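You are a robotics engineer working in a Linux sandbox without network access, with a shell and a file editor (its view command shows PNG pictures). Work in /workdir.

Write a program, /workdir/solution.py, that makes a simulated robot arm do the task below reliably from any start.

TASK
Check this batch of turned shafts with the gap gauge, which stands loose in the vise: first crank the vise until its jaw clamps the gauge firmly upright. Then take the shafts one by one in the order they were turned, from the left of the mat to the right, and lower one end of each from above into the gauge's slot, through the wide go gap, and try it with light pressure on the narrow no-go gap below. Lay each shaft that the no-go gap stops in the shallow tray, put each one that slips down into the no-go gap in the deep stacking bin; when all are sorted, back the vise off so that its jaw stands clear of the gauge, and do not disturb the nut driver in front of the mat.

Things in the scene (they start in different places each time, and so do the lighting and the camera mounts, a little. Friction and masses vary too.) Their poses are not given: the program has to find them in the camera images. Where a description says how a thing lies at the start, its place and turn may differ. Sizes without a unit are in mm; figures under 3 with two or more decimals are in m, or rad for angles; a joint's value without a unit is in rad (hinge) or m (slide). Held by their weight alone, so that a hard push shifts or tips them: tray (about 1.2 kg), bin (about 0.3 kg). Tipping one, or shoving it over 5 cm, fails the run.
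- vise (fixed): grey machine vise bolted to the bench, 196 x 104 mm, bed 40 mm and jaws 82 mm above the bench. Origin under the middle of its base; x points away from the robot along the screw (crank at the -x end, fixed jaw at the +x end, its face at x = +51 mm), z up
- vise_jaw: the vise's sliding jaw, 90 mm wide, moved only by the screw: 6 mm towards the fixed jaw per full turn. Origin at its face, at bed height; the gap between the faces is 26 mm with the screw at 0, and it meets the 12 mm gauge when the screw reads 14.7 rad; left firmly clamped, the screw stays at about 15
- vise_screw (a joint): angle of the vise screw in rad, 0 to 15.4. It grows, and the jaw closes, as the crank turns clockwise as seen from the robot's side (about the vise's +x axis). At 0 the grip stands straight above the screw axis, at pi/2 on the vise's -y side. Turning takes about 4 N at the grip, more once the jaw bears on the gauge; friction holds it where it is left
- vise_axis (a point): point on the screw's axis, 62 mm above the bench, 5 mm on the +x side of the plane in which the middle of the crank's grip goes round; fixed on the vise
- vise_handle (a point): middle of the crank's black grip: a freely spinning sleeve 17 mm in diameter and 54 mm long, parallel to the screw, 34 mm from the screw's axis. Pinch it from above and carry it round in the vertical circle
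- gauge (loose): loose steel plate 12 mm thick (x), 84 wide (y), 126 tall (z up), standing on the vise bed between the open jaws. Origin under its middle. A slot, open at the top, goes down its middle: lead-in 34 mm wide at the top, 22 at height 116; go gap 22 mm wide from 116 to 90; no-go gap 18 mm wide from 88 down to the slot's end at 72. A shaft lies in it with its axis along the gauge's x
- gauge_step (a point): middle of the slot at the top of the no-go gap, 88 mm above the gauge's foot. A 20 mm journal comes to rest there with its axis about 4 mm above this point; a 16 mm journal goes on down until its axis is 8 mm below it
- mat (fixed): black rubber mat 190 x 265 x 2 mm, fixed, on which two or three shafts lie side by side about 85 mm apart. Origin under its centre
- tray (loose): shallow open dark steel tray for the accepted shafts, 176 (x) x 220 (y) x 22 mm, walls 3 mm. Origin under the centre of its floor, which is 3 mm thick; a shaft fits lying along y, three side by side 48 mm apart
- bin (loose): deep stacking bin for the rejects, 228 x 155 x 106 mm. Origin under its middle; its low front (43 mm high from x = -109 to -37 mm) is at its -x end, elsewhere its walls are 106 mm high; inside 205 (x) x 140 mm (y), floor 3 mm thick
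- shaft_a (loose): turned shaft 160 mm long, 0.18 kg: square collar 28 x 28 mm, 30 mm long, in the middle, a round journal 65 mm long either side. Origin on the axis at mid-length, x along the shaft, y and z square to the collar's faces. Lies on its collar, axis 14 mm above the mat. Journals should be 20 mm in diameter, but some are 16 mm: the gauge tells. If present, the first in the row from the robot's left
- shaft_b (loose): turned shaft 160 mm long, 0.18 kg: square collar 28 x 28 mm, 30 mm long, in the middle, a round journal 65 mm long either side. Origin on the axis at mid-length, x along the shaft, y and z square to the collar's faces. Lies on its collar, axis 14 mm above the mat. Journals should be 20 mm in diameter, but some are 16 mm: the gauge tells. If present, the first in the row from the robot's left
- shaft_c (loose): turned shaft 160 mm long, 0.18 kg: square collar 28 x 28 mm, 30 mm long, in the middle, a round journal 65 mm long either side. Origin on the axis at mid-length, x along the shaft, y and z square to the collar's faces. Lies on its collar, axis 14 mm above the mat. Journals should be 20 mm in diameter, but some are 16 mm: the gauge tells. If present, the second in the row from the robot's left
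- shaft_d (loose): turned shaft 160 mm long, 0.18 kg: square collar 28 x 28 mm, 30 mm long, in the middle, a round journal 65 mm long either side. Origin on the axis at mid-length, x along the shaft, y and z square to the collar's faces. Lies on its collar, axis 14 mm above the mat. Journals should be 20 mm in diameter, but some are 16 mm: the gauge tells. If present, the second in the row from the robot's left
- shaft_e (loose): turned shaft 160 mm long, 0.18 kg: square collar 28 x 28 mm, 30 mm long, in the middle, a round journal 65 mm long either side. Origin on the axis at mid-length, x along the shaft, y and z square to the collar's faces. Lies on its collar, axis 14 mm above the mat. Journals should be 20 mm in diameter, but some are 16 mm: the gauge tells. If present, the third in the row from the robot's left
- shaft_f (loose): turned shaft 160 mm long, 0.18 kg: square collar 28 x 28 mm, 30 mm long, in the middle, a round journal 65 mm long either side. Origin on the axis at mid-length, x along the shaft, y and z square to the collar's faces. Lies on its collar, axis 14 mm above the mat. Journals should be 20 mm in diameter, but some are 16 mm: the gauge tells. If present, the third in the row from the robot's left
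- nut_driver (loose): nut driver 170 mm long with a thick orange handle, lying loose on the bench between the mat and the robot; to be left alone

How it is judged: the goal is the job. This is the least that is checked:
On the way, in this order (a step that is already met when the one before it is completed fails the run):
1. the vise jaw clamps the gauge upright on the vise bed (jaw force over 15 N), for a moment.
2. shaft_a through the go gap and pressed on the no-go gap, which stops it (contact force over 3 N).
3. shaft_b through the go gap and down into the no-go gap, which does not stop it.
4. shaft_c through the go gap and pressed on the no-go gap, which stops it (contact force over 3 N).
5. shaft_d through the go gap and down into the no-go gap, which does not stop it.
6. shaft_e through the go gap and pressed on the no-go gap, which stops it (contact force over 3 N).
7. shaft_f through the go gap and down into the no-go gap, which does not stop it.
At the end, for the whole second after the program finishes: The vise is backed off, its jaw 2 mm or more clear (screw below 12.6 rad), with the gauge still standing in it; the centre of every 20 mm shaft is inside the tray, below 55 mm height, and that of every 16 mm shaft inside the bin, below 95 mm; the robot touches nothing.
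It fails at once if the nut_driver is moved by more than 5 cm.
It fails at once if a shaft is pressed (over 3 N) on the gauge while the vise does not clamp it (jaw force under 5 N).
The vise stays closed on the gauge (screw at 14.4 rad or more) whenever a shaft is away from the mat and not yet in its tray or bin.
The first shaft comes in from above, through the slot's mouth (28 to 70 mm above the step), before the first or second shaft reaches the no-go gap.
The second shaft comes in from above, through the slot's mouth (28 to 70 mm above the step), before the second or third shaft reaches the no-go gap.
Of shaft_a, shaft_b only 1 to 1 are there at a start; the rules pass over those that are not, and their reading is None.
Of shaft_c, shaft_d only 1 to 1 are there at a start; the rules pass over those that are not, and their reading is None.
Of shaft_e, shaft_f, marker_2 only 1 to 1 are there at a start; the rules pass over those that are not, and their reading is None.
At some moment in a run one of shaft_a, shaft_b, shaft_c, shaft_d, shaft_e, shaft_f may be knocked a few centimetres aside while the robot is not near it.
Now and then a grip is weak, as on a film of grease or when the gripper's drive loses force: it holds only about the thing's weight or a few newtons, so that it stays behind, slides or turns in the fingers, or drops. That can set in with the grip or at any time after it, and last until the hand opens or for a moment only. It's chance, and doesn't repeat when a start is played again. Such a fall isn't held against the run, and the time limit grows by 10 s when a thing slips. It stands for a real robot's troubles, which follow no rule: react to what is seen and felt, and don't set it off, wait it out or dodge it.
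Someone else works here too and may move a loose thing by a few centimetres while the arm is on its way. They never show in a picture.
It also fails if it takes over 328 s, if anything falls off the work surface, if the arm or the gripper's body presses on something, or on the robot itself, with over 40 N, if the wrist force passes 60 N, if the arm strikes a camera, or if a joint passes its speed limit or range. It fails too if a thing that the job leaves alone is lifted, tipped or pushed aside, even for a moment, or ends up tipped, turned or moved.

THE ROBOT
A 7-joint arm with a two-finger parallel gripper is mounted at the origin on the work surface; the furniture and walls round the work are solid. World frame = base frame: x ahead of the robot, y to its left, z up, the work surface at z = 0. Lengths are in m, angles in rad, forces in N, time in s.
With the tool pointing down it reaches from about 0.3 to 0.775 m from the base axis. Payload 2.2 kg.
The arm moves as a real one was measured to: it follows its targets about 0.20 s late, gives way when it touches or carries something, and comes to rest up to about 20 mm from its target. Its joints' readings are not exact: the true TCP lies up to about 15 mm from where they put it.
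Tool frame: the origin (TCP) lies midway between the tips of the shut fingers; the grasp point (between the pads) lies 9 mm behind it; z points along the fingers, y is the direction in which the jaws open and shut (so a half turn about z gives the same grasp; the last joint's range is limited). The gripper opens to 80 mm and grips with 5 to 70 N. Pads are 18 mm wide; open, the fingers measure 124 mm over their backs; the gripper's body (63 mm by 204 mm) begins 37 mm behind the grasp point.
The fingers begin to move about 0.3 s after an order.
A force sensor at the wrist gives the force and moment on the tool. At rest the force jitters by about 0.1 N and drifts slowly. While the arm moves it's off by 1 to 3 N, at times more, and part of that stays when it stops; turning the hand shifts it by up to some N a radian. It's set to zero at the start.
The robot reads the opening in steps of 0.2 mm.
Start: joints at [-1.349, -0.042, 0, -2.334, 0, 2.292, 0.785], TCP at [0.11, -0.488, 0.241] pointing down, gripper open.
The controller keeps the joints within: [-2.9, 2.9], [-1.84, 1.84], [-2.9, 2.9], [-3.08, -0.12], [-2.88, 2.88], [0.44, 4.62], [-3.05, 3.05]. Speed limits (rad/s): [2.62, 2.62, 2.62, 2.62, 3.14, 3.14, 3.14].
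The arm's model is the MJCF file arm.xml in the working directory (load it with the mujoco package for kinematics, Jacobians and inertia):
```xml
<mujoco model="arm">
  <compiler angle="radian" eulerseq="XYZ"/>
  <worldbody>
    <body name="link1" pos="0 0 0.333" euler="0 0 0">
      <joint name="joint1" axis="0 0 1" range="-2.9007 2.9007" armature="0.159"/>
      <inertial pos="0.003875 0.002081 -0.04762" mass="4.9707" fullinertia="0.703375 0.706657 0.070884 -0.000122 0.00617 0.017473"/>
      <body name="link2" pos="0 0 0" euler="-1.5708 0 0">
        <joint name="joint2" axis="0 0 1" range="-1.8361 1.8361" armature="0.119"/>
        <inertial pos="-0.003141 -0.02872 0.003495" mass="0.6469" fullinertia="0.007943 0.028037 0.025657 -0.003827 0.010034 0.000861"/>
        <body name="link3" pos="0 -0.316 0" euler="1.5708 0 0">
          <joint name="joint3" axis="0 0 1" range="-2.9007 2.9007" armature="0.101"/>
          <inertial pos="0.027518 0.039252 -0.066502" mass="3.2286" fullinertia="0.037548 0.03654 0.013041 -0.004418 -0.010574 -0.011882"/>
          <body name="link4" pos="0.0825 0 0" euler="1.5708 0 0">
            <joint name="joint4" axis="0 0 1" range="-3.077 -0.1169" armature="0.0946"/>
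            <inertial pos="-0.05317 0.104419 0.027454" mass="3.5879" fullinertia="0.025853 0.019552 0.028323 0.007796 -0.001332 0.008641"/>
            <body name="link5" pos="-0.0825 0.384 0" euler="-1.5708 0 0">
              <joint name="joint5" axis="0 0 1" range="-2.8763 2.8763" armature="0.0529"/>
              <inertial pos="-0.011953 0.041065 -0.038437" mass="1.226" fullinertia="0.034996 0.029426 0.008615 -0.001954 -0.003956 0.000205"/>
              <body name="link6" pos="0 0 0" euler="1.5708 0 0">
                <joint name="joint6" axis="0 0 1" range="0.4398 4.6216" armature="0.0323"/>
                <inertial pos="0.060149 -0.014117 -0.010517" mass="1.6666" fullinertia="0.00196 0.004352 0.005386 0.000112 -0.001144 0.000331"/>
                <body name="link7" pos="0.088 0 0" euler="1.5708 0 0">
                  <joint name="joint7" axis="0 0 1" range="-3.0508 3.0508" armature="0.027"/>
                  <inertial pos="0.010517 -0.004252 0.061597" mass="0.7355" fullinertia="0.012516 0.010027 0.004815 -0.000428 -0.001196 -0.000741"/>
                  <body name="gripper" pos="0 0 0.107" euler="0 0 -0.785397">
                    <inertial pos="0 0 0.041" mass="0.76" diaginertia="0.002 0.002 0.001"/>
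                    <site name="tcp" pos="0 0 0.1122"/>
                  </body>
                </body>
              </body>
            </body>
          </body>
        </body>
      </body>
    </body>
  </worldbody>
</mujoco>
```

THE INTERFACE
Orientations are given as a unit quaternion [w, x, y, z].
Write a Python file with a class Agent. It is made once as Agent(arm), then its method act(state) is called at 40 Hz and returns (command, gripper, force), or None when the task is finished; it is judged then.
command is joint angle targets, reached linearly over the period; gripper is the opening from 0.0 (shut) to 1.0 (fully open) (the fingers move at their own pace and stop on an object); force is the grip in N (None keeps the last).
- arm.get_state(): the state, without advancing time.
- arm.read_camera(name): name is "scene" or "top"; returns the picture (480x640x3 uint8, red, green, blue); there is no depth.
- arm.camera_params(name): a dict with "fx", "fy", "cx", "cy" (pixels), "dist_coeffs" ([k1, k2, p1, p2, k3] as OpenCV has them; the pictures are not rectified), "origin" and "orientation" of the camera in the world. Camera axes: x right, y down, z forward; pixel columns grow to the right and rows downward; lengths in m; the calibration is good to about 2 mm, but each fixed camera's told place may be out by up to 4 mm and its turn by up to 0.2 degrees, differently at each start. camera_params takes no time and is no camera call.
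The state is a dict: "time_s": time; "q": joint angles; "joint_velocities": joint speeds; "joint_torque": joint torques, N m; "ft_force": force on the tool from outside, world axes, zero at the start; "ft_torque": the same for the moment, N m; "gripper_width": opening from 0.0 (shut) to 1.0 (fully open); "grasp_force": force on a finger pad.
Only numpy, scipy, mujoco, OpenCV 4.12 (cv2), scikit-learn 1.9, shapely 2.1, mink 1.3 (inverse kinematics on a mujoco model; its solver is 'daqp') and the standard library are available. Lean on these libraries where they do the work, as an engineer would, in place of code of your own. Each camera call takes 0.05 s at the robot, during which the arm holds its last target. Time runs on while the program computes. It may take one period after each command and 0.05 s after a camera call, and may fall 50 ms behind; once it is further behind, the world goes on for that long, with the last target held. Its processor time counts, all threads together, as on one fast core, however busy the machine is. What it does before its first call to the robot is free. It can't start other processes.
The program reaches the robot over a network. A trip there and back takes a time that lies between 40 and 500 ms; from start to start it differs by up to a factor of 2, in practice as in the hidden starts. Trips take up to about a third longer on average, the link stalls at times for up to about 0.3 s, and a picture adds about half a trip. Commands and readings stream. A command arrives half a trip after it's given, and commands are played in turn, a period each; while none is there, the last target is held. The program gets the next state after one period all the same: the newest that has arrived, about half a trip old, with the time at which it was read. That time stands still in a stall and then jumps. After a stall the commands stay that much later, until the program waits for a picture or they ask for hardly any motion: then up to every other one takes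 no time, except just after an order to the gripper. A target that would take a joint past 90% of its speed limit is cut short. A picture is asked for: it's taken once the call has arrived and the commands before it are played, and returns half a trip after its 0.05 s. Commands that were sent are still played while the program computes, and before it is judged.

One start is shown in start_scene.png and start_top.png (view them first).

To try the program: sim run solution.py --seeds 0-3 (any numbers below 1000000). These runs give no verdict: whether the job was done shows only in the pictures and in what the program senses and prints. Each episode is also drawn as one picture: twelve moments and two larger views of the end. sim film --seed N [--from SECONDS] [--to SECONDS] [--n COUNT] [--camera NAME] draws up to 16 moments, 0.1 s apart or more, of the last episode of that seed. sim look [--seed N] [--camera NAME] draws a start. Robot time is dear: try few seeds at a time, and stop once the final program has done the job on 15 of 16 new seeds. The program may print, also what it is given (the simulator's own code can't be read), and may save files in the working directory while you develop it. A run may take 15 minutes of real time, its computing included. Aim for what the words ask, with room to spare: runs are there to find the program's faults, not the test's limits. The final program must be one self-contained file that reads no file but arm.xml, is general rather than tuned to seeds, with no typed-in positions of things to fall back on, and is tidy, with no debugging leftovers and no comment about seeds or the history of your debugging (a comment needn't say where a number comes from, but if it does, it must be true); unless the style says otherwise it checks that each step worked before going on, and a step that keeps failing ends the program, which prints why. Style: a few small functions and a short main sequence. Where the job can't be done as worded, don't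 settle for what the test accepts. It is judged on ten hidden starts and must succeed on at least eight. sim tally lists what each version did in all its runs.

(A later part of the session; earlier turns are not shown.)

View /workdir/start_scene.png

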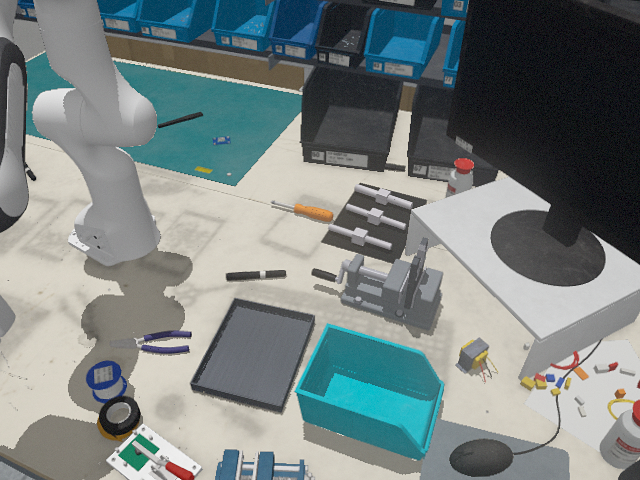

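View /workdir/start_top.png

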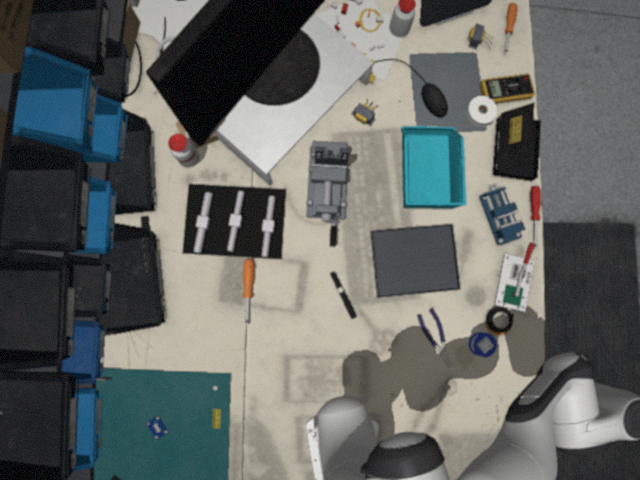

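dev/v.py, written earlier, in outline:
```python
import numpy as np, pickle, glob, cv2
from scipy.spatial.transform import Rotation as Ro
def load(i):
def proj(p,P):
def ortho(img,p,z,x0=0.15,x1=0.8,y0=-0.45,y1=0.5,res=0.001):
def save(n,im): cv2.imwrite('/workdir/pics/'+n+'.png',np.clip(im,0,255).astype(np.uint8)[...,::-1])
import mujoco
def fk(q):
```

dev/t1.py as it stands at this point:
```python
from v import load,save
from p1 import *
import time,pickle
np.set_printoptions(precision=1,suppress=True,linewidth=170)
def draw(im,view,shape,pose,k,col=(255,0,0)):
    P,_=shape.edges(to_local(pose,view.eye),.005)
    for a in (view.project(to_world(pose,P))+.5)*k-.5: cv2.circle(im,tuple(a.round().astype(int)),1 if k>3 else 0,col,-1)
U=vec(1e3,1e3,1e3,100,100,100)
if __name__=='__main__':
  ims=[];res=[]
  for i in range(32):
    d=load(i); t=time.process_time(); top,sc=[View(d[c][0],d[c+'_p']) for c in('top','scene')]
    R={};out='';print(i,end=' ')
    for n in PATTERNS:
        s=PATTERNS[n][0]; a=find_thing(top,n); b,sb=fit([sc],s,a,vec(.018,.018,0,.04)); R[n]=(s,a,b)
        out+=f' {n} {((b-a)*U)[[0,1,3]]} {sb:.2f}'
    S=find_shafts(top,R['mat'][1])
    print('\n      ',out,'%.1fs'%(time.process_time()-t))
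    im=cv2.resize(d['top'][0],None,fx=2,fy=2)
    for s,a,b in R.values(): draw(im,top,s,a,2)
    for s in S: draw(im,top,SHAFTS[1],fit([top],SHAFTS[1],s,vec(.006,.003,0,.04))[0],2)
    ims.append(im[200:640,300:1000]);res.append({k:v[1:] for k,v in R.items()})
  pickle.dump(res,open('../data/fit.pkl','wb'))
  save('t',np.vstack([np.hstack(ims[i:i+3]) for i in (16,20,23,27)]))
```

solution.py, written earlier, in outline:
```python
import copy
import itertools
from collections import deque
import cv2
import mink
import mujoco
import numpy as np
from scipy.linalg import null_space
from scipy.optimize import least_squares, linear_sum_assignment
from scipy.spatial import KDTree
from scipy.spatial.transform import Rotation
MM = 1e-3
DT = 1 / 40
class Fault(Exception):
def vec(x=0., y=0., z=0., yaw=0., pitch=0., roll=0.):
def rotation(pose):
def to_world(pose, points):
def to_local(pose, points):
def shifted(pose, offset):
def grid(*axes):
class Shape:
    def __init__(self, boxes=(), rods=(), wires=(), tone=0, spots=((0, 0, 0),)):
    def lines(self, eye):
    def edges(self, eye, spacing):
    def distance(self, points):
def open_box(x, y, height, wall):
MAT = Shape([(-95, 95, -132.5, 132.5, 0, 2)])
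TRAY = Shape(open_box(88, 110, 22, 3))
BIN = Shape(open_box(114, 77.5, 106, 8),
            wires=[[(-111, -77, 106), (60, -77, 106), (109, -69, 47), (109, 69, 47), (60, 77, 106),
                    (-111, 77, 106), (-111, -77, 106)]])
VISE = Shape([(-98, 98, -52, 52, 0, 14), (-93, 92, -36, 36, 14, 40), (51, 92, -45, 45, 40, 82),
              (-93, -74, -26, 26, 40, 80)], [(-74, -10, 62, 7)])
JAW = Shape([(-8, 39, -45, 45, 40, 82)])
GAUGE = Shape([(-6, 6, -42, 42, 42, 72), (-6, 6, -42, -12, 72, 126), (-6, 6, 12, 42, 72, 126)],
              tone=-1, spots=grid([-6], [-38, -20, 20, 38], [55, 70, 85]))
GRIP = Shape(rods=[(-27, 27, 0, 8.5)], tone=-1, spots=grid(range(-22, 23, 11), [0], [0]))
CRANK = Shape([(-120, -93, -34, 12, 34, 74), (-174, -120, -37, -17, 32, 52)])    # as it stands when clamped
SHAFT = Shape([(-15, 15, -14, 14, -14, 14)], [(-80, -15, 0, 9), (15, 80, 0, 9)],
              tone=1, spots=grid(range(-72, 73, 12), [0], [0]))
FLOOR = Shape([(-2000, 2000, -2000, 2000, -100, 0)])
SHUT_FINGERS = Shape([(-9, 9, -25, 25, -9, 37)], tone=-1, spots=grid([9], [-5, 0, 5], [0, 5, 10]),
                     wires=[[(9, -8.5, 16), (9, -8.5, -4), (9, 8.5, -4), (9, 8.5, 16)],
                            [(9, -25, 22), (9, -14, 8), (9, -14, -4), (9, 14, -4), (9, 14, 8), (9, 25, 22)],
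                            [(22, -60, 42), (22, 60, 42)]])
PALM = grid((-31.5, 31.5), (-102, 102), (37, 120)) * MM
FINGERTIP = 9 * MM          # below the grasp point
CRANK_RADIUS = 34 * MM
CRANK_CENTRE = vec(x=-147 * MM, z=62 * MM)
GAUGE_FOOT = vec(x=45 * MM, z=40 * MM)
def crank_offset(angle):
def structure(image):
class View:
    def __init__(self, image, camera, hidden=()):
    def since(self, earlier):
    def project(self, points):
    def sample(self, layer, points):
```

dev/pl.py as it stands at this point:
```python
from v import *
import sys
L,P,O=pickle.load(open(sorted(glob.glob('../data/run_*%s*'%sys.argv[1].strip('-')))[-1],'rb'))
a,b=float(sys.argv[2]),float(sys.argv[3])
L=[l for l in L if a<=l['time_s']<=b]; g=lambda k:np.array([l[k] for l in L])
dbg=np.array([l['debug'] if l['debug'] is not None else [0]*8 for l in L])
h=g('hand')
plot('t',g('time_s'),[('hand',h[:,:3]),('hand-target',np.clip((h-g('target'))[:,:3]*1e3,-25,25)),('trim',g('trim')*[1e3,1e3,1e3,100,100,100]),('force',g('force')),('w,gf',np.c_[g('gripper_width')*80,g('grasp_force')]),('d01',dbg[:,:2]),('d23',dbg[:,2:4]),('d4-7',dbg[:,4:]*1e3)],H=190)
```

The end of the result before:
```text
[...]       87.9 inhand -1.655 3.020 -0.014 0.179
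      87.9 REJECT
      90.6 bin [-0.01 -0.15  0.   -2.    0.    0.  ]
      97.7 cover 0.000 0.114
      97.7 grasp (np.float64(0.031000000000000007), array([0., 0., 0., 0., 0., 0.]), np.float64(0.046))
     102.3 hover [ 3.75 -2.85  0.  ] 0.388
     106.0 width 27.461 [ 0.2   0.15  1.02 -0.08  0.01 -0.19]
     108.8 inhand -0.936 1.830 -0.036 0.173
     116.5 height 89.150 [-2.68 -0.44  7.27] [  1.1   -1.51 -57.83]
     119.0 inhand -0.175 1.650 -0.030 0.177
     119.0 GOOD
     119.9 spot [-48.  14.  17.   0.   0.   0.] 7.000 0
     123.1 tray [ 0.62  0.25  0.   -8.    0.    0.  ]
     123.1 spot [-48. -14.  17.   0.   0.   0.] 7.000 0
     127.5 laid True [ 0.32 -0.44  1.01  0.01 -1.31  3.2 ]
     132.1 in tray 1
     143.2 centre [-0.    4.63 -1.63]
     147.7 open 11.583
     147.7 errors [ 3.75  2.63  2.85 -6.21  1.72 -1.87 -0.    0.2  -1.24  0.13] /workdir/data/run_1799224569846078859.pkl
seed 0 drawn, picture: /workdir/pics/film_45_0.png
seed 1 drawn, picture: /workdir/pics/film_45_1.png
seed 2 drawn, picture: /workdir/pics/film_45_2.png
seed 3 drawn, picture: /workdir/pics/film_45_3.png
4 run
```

```bash
cd /workdir/dev; cat > a5.py <<'E'
import sys; sys.path.insert(0,'..')
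from solution import *
from v import fk,save,glob,pickle
from t1 import draw,U
ims=[]
for a in sys.argv[1:]:
    key,name,ts=a.split(':'); L,P,O=pickle.load(open(glob.glob('../data/run_*%s*'%key)[0],'rb'))
    for t in ts.split(','):
        p=min((p for p in P if p['name']==name),key=lambda p:abs(p['t']-float(t)))
        v=View(p['im'],p['cam'],p['outline'])
        if p['hand'][2]>.24 or name=='top':
            k=1.7; c=np.array([.52,.12,0.]) if name=='top' else np.array([.52,.1,.03]); k=2 if name=='top' else 2.5
        else: k=5; c=p['hand'][:3]
        im=cv2.resize(p['im'],None,fx=k,fy=k,interpolation=cv2.INTER_CUBIC)
        if k==5: draw(im,v,SHAFT,p['hand'],k)
        u,w=(v.project(c)*k).astype(int); im=np.pad(im,((330,330),(330,330),(0,0)));ims.append(im[w+100:w+580,u:u+660].copy()); cv2.putText(ims[-1],'%s %.1f'%(key,p['t']),(5,20),0,.7,(255,0,0),2)
ims+=[ims[0]*0]*2
save('s',np.vstack([np.hstack(ims[i:i+3]) for i in range(0,len(ims)-2,3)]))
E
python a5.py 48894:top:46.9,80 48894:scene:85.7 840727:top:46.7 840727:scene:51.7,96.8 051341:scene:59.6,93.2,127.8 078859:top:42.3,63.9 078859:scene:47.3
```

View /workdir/pics/s.png

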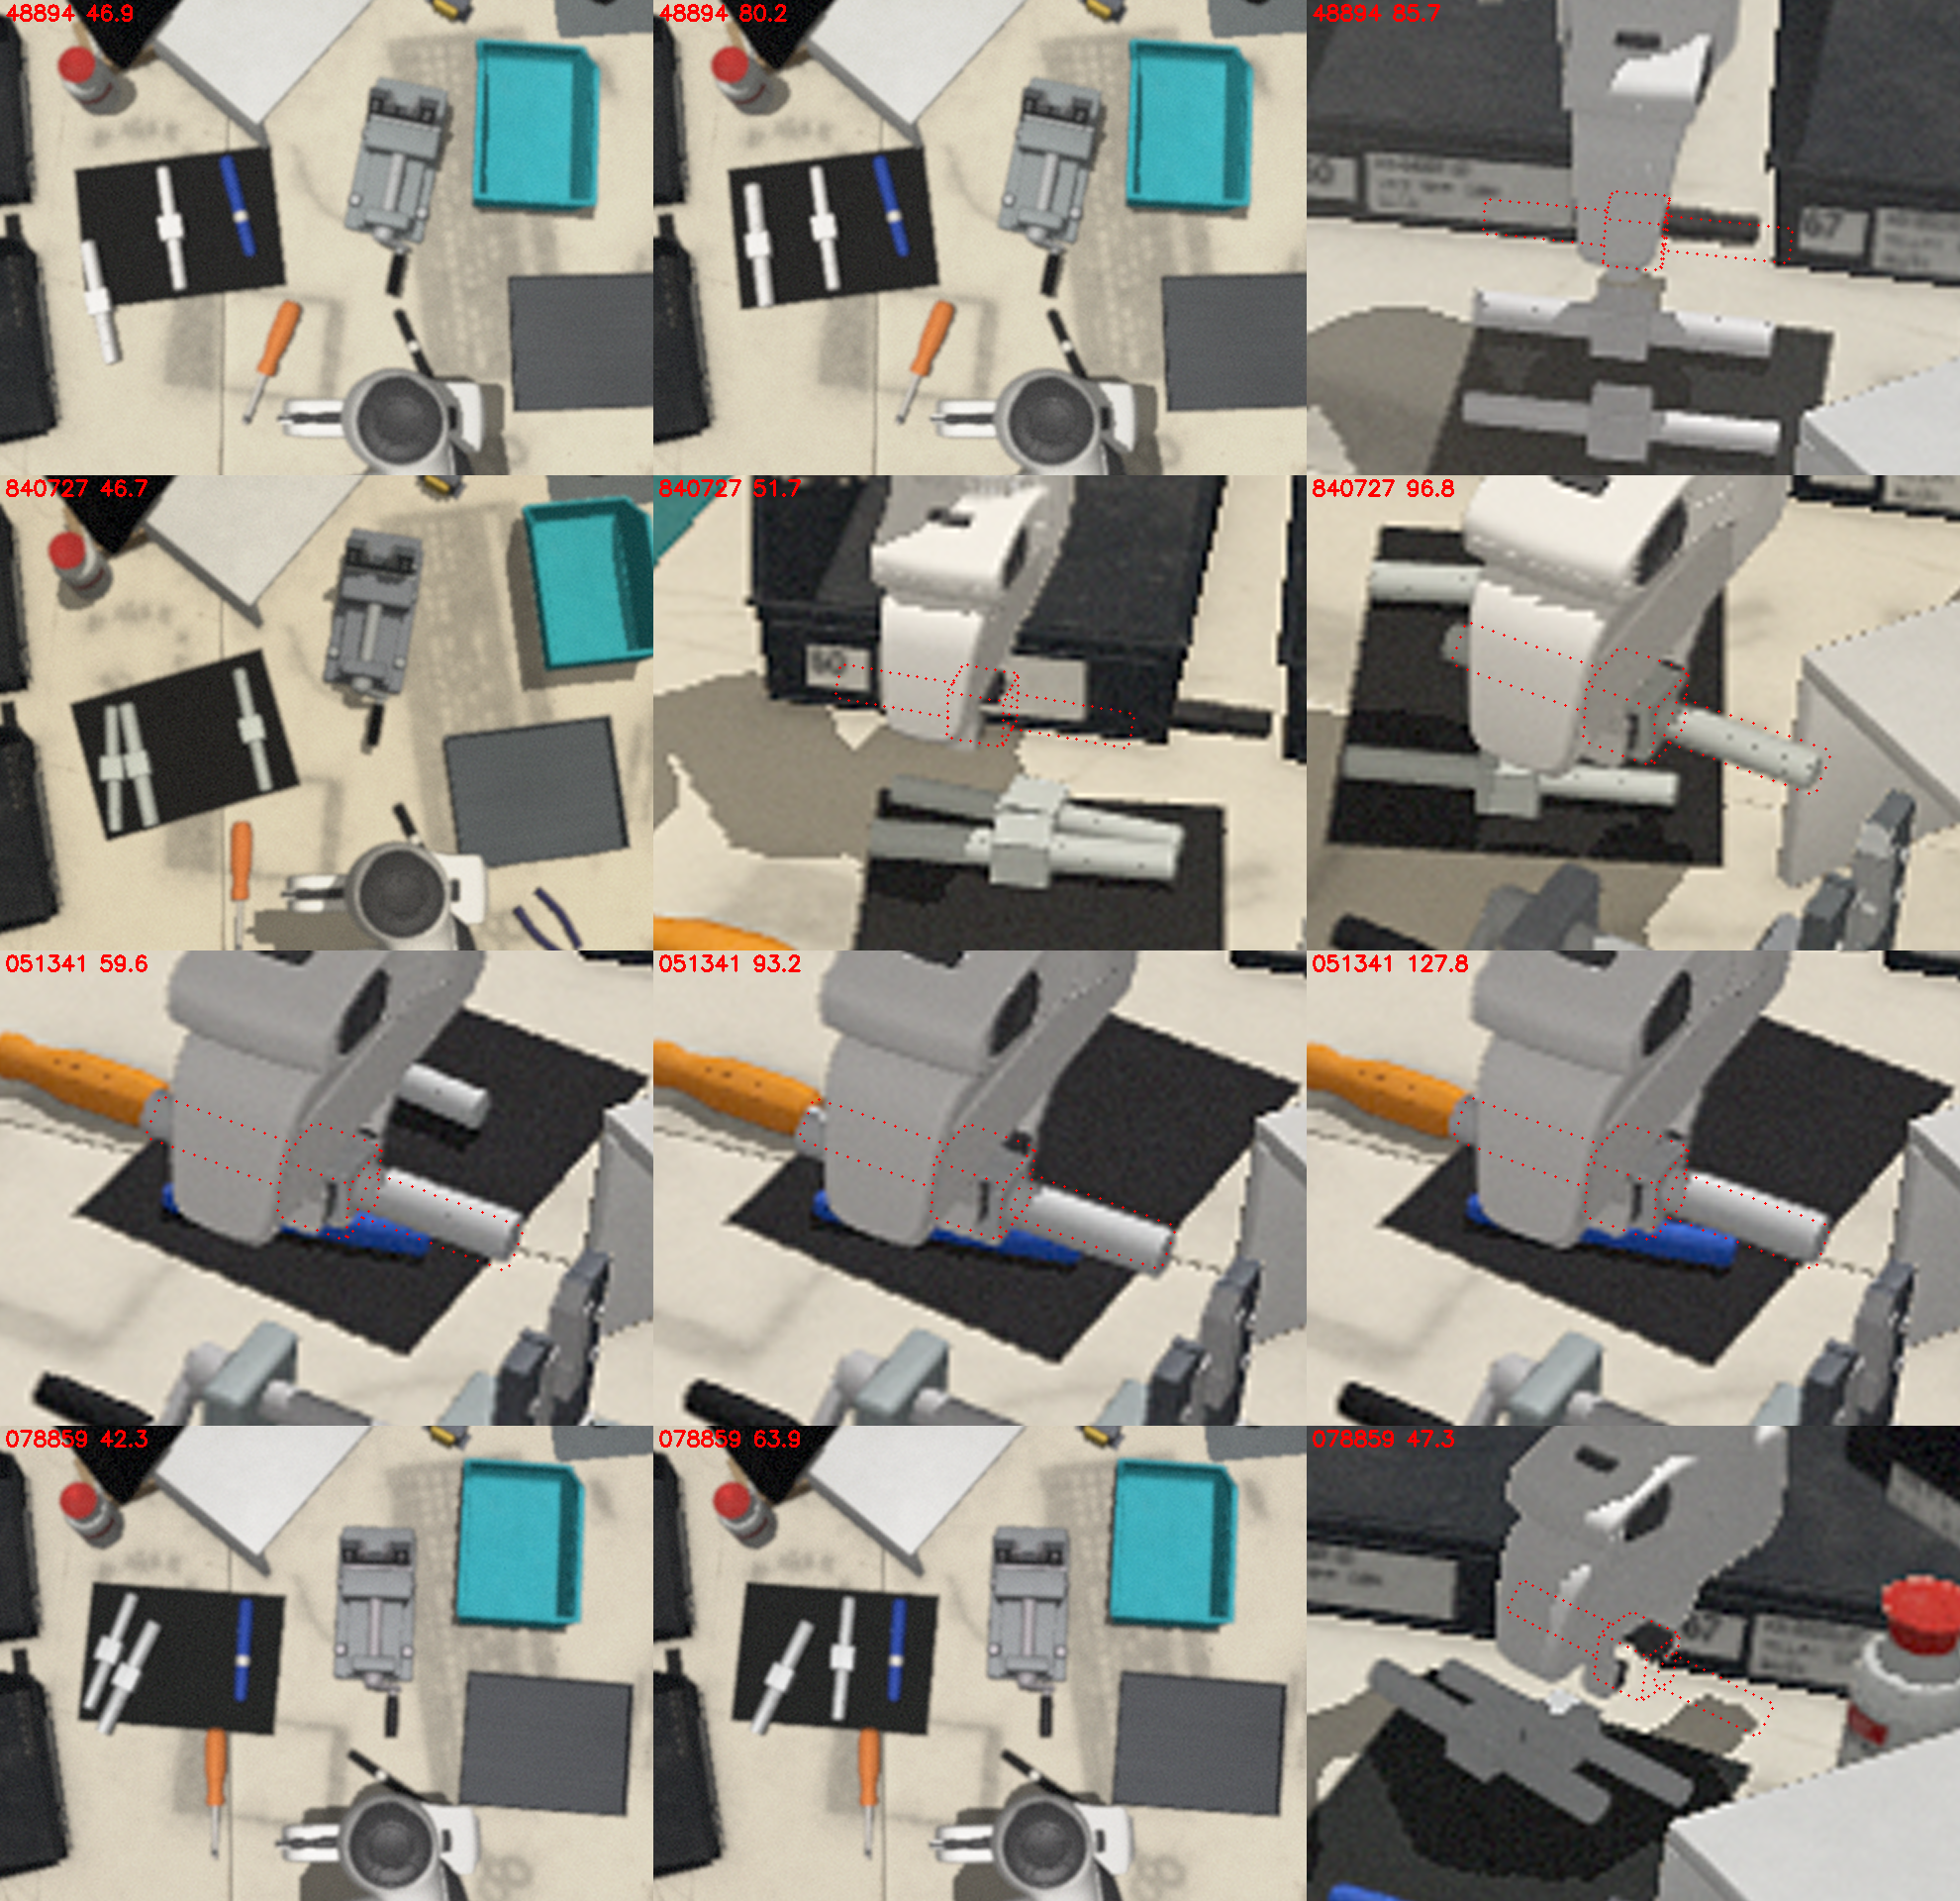

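```bash
cd /workdir/dev; cat > a6.py <<'E'
import sys; sys.path.insert(0,'..')
from solution import *
from v import fk,save,glob,pickle
from t1 import draw,U
for f in sorted(glob.glob('../data/run_*'))[-4:]:
    L,P,O=pickle.load(open(f,'rb')); print(f)
    mat=find_things(View(P[0]['im'],P[0]['cam']))['mat']; last=None
    for p in P:
        v=View(p['im'],p['cam'],p['outline'])
        if p['hand'][2]>.25 and p['t']>1:
            if p['name']=='scene': last=v
            elif p['t']<100:
                out=[];sh=[]
                for pose,m in itertools.islice(candidates(v,white,BAR,mat[:3]+[0,0,.016],.2,.0025,ALL_YAWS),25):
                    if all(SHAFT.distance(to_local(o,pose[:3]))>.008 for o in sh) and m>.38:
                        g,s=fit([v],SHAFT,pose,vec(.012,.003,0,.04)); out.append('%.2f/%.2f'%(m,s))
                        if s>.35: sh.append(g)
                print('  bars',round(p['t']),*out[:9])
        elif p['name']=='scene' and .18<p['hand'][2]<.2 and p['width']>.02:
            c=v.since(last); c.tones*=v.cues[...,3]
            g,s=fit([c],SHAFT,p['hand'],vec(.021,0,.012,0,.64)); g2,s2=fit([c],SHAFT,p['hand'],vec(.006,0,.006,0,.08))
            print('  hand',round(p['t']),to_local(p['hand'],shifted(g,vec(.055))[:3])*1e3,'%.2f %.2f %.2f'%((g-p['hand'])[4],s,s2))
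for l in L:pass
L,P,O=pickle.load(open(glob.glob('../data/run_*078859*')[0],'rb'))
for l in L[::6]:
    if 56<l['time_s']<60: print(round(l['time_s'],1),l['hand']*U,l['force'],l['gripper_width']*80,l['grasp_force'])
E
python a6.py; cd ..; sim film --seed 3 --from 50 --to 61 --n 8
```

```text
../data/run_1799224552000048894.pkl
  bars 20 0.85/0.65 0.77/0.63 0.45/0.27 0.45/0.29 0.44/0.29 0.44/0.29 0.43/0.26 0.43/0.22 0.43/0.27
  bars 47 0.85/0.65 0.45/0.27 0.45/0.29 0.44/0.29 0.44/0.29 0.43/0.26 0.43/0.22 0.43/0.27 0.42/0.24
  bars 80 0.85/0.65 0.78/0.62 0.45/0.26 0.45/0.29 0.44/0.29 0.44/0.30 0.43/0.22 0.43/0.26 0.43/0.26
  bars 93 0.85/0.65 0.77/0.62 0.45/0.26 0.45/0.29 0.44/0.29 0.44/0.30 0.43/0.22 0.43/0.25 0.43/0.26
../data/run_1799224552681051341.pkl
  bars 20 0.83/0.62 0.83/0.61 0.45/0.30 0.45/0.22 0.43/0.26 0.43/0.23 0.43/0.33 0.43/0.22 0.42/0.29
  bars 48 0.83/0.62 0.83/0.61 0.45/0.31 0.45/0.21 0.43/0.24 0.43/0.25 0.43/0.33 0.43/0.22 0.42/0.29
  hand 60 [56.2  0.   4.6] 0.01 0.20 0.20
  hand 69 [55.6 -0.   3.3] 0.00 0.20 0.20
  bars 82 0.75/0.59 0.44/0.31 0.44/0.33 0.44/0.29 0.43/0.26 0.43/0.24 0.43/0.22 0.41/0.18 0.41/0.29
  hand 93 [57.1 -0.  -4.1] -0.01 0.23 0.23
  hand 102 [55.3 -0.  -4.5] -0.01 0.23 0.23
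  hand 128 [56.8  0.   3.2] -0.03 0.21 0.21
  hand 138 [58.6  0.   4. ] -0.02 0.21 0.21
../data/run_1799224569846078859.pkl
  bars 20 0.83/0.62 0.81/0.63 0.45/0.35 0.44/0.22 0.44/0.25 0.44/0.22 0.42/0.29 0.42/0.32 0.42/0.24
  bars 42 0.75/0.62 0.74/0.60 0.45/0.35 0.44/0.22 0.43/0.32 0.42/0.29 0.42/0.32 0.41/0.22 0.41/0.35
  bars 64 0.83/0.64 0.74/0.60 0.44/0.35 0.44/0.25 0.44/0.22 0.43/0.33 0.42/0.29 0.42/0.29 0.42/0.25
  hand 76 [53.8 -0.   2. ] 0.00 0.17 0.17
  hand 88 [53.2 -0.   2.9] -0.02 0.16 0.16
  bars 98 0.74/0.60 0.45/0.35 0.44/0.25 0.44/0.21 0.43/0.32 0.43/0.29 0.42/0.24 0.42/0.32 0.42/0.27
  hand 109 [54.2 -0.   1.8] -0.04 0.17 0.17
  hand 119 [54.8  0.   1.6] -0.03 0.17 0.17
../data/run_1799224623363840727.pkl
  bars 21 0.84/0.60 0.83/0.62 0.82/0.60 0.46/0.30 0.45/0.24 0.44/0.26 0.44/0.21 0.44/0.29 0.44/0.23
  bars 47 0.83/0.62 0.75/0.58 0.68/0.59 0.46/0.31 0.44/0.21 0.44/0.26 0.44/0.28 0.44/0.27 0.44/0.31
  bars 57 0.83/0.62 0.75/0.58 0.68/0.59 0.46/0.30 0.44/0.22 0.44/0.31 0.44/0.30 0.44/0.26 0.44/0.27
  bars 84 0.85/0.60 0.85/0.62 0.83/0.62 0.51/0.34 0.44/0.26 0.44/0.21 0.44/0.26 0.44/0.31 0.44/0.31
  hand 97 [53.   0.  -1.2] -0.02 0.15 0.15
  hand 123 [50.8  0.  -1.8] -0.00 0.15 0.15
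  hand 150 [50.8 -0.  -1.9] 0.01 0.15 0.15
  hand 176 [52.9 -0.  -2.6] 0.00 0.15 0.15
  hand 203 [53.8 -0.  -3.3] 0.00 0.15 0.15
  hand 230 [50.5 -0.  -1.9] 0.01 0.15 0.15
56.0 [541.  300.4  86.7  -8.6   0.1  -0.1] [-0.  -0.2  0.2] 14.706086956521741 69.9943770468235
56.2 [540.5 300.2  83.6  -8.6   0.2  -0.2] [-0.2 -0.1  0.2] 14.706086956521741 69.99418437480927
56.3 [540.  299.7  77.2  -8.6   0.2  -0.3] [-0.3 -0.   0.1] 14.706086956521741 69.9944069981575
56.5 [539.9 298.6  72.7  -8.8   0.3  -0.3] [-0.3 -0.2 -0.2] 14.706086956521741 69.99420046806335
56.6 [540.4 298.   72.1  -8.9   0.3  -0.3] [-0.   0.1  0.2] 14.706086956521741 69.99453976750374
56.8 [540.8 297.9  72.3  -9.    0.2  -0.2] [ 0.3 -0.1  0.3] 14.706086956521741 69.99442085623741
56.9 [541.  298.   72.1  -9.    0.1  -0.1] [0.2 0.  0.4] 14.706086956521741 69.99432921409607
57.1 [541.  297.9  70.1  -9.    0.   -0.1] [ 0.1 -0.2  0.4] 14.706086956521741 69.99431535601616
57.2 [540.8 297.8  66.9  -9.    0.   -0.1] [-0.  -0.   0.7] 14.706086956521741 69.99408334493637
57.4 [540.8 297.8  63.5  -9.    0.   -0.1] [-0.   0.1  0.1] 14.706086956521741 69.99429792165756
57.5 [541.  298.   60.4  -9.    0.   -0.1] [ 0.2 -0.2  0.1] 14.706086956521741 69.9945379793644
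57.7 [541.3 298.1  57.5  -9.   -0.   -0.1] [ 0.2 -0.3 -0. ] 14.706086956521741 69.99395549297333
57.8 [541.6 298.3  54.6  -9.   -0.   -0. ] [ 0.1 -0.1  0.3] 14.706086956521741 69.99453127384186
58.0 [541.9 298.5  51.6  -9.   -0.   -0. ] [0.2 0.  0.1] 14.706086956521741 69.99403461813927
58.1 [542.  298.6  48.8  -9.   -0.   -0. ] [ 0.  -0.1 -0. ] 14.706086956521741 69.99440118670464
58.3 [542.2 298.6  45.8  -9.1  -0.   -0. ] [-0.1  0.1  0.2] 14.706086956521741 69.99442398548126
58.4 [542.3 298.7  42.7  -9.1  -0.   -0. ] [ 0.2 -0.2  0.5] 14.706086956521741 69.99514058232307
58.5 [542.8 298.9  41.5  -9.1  -0.1   0. ] [ 0.5 -0.6  1.9] 14.706086956521741 69.99914333224297
58.7 [543.1 298.9  40.3  -9.1  -0.   -0. ] [ 0.3 -0.8  2.8] 14.706086956521741 70.00143349170685
58.9 [543.3 298.9  39.6  -9.1  -0.   -0. ] [ 0.3 -0.7  3.5] 14.706086956521741 70.00334054231644
59.0 [543.7 298.9  38.4  -9.1  -0.1   0. ] [ 0.7 -1.   4.4] 14.706086956521741 70.00353053212166
59.2 [544.2 299.1  38.9  -9.1  -0.2   0.1] [-1.4 -0.8  3.7] 14.706086956521741 70.00634327530861
59.3 [544.3 299.1  39.2  -9.1  -0.2   0.1] [-1.2 -0.4  2.9] 15.606459627329194 6.968098282814026
59.5 [545.6 299.9  40.3  -9.1  -0.5   0.3] [ 0.  -0.2  2.6] 22.359254658385094 0.0
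59.6 [546.2 300.2  40.8  -9.1  -0.6   0.4] [ 0.2 -0.2  2.6] 22.65937888198758 0.0
59.8 [546.2 300.2  40.8  -9.1  -0.6   0.4] [0.1 0.1 2.6] 22.65937888198758 0.0
59.9 [546.2 300.2  40.9  -9.1  -0.6   0.4] [ 0.  -0.   2.7] 22.65937888198758 0.0
picture: /workdir/pics/part_0_3.png
```

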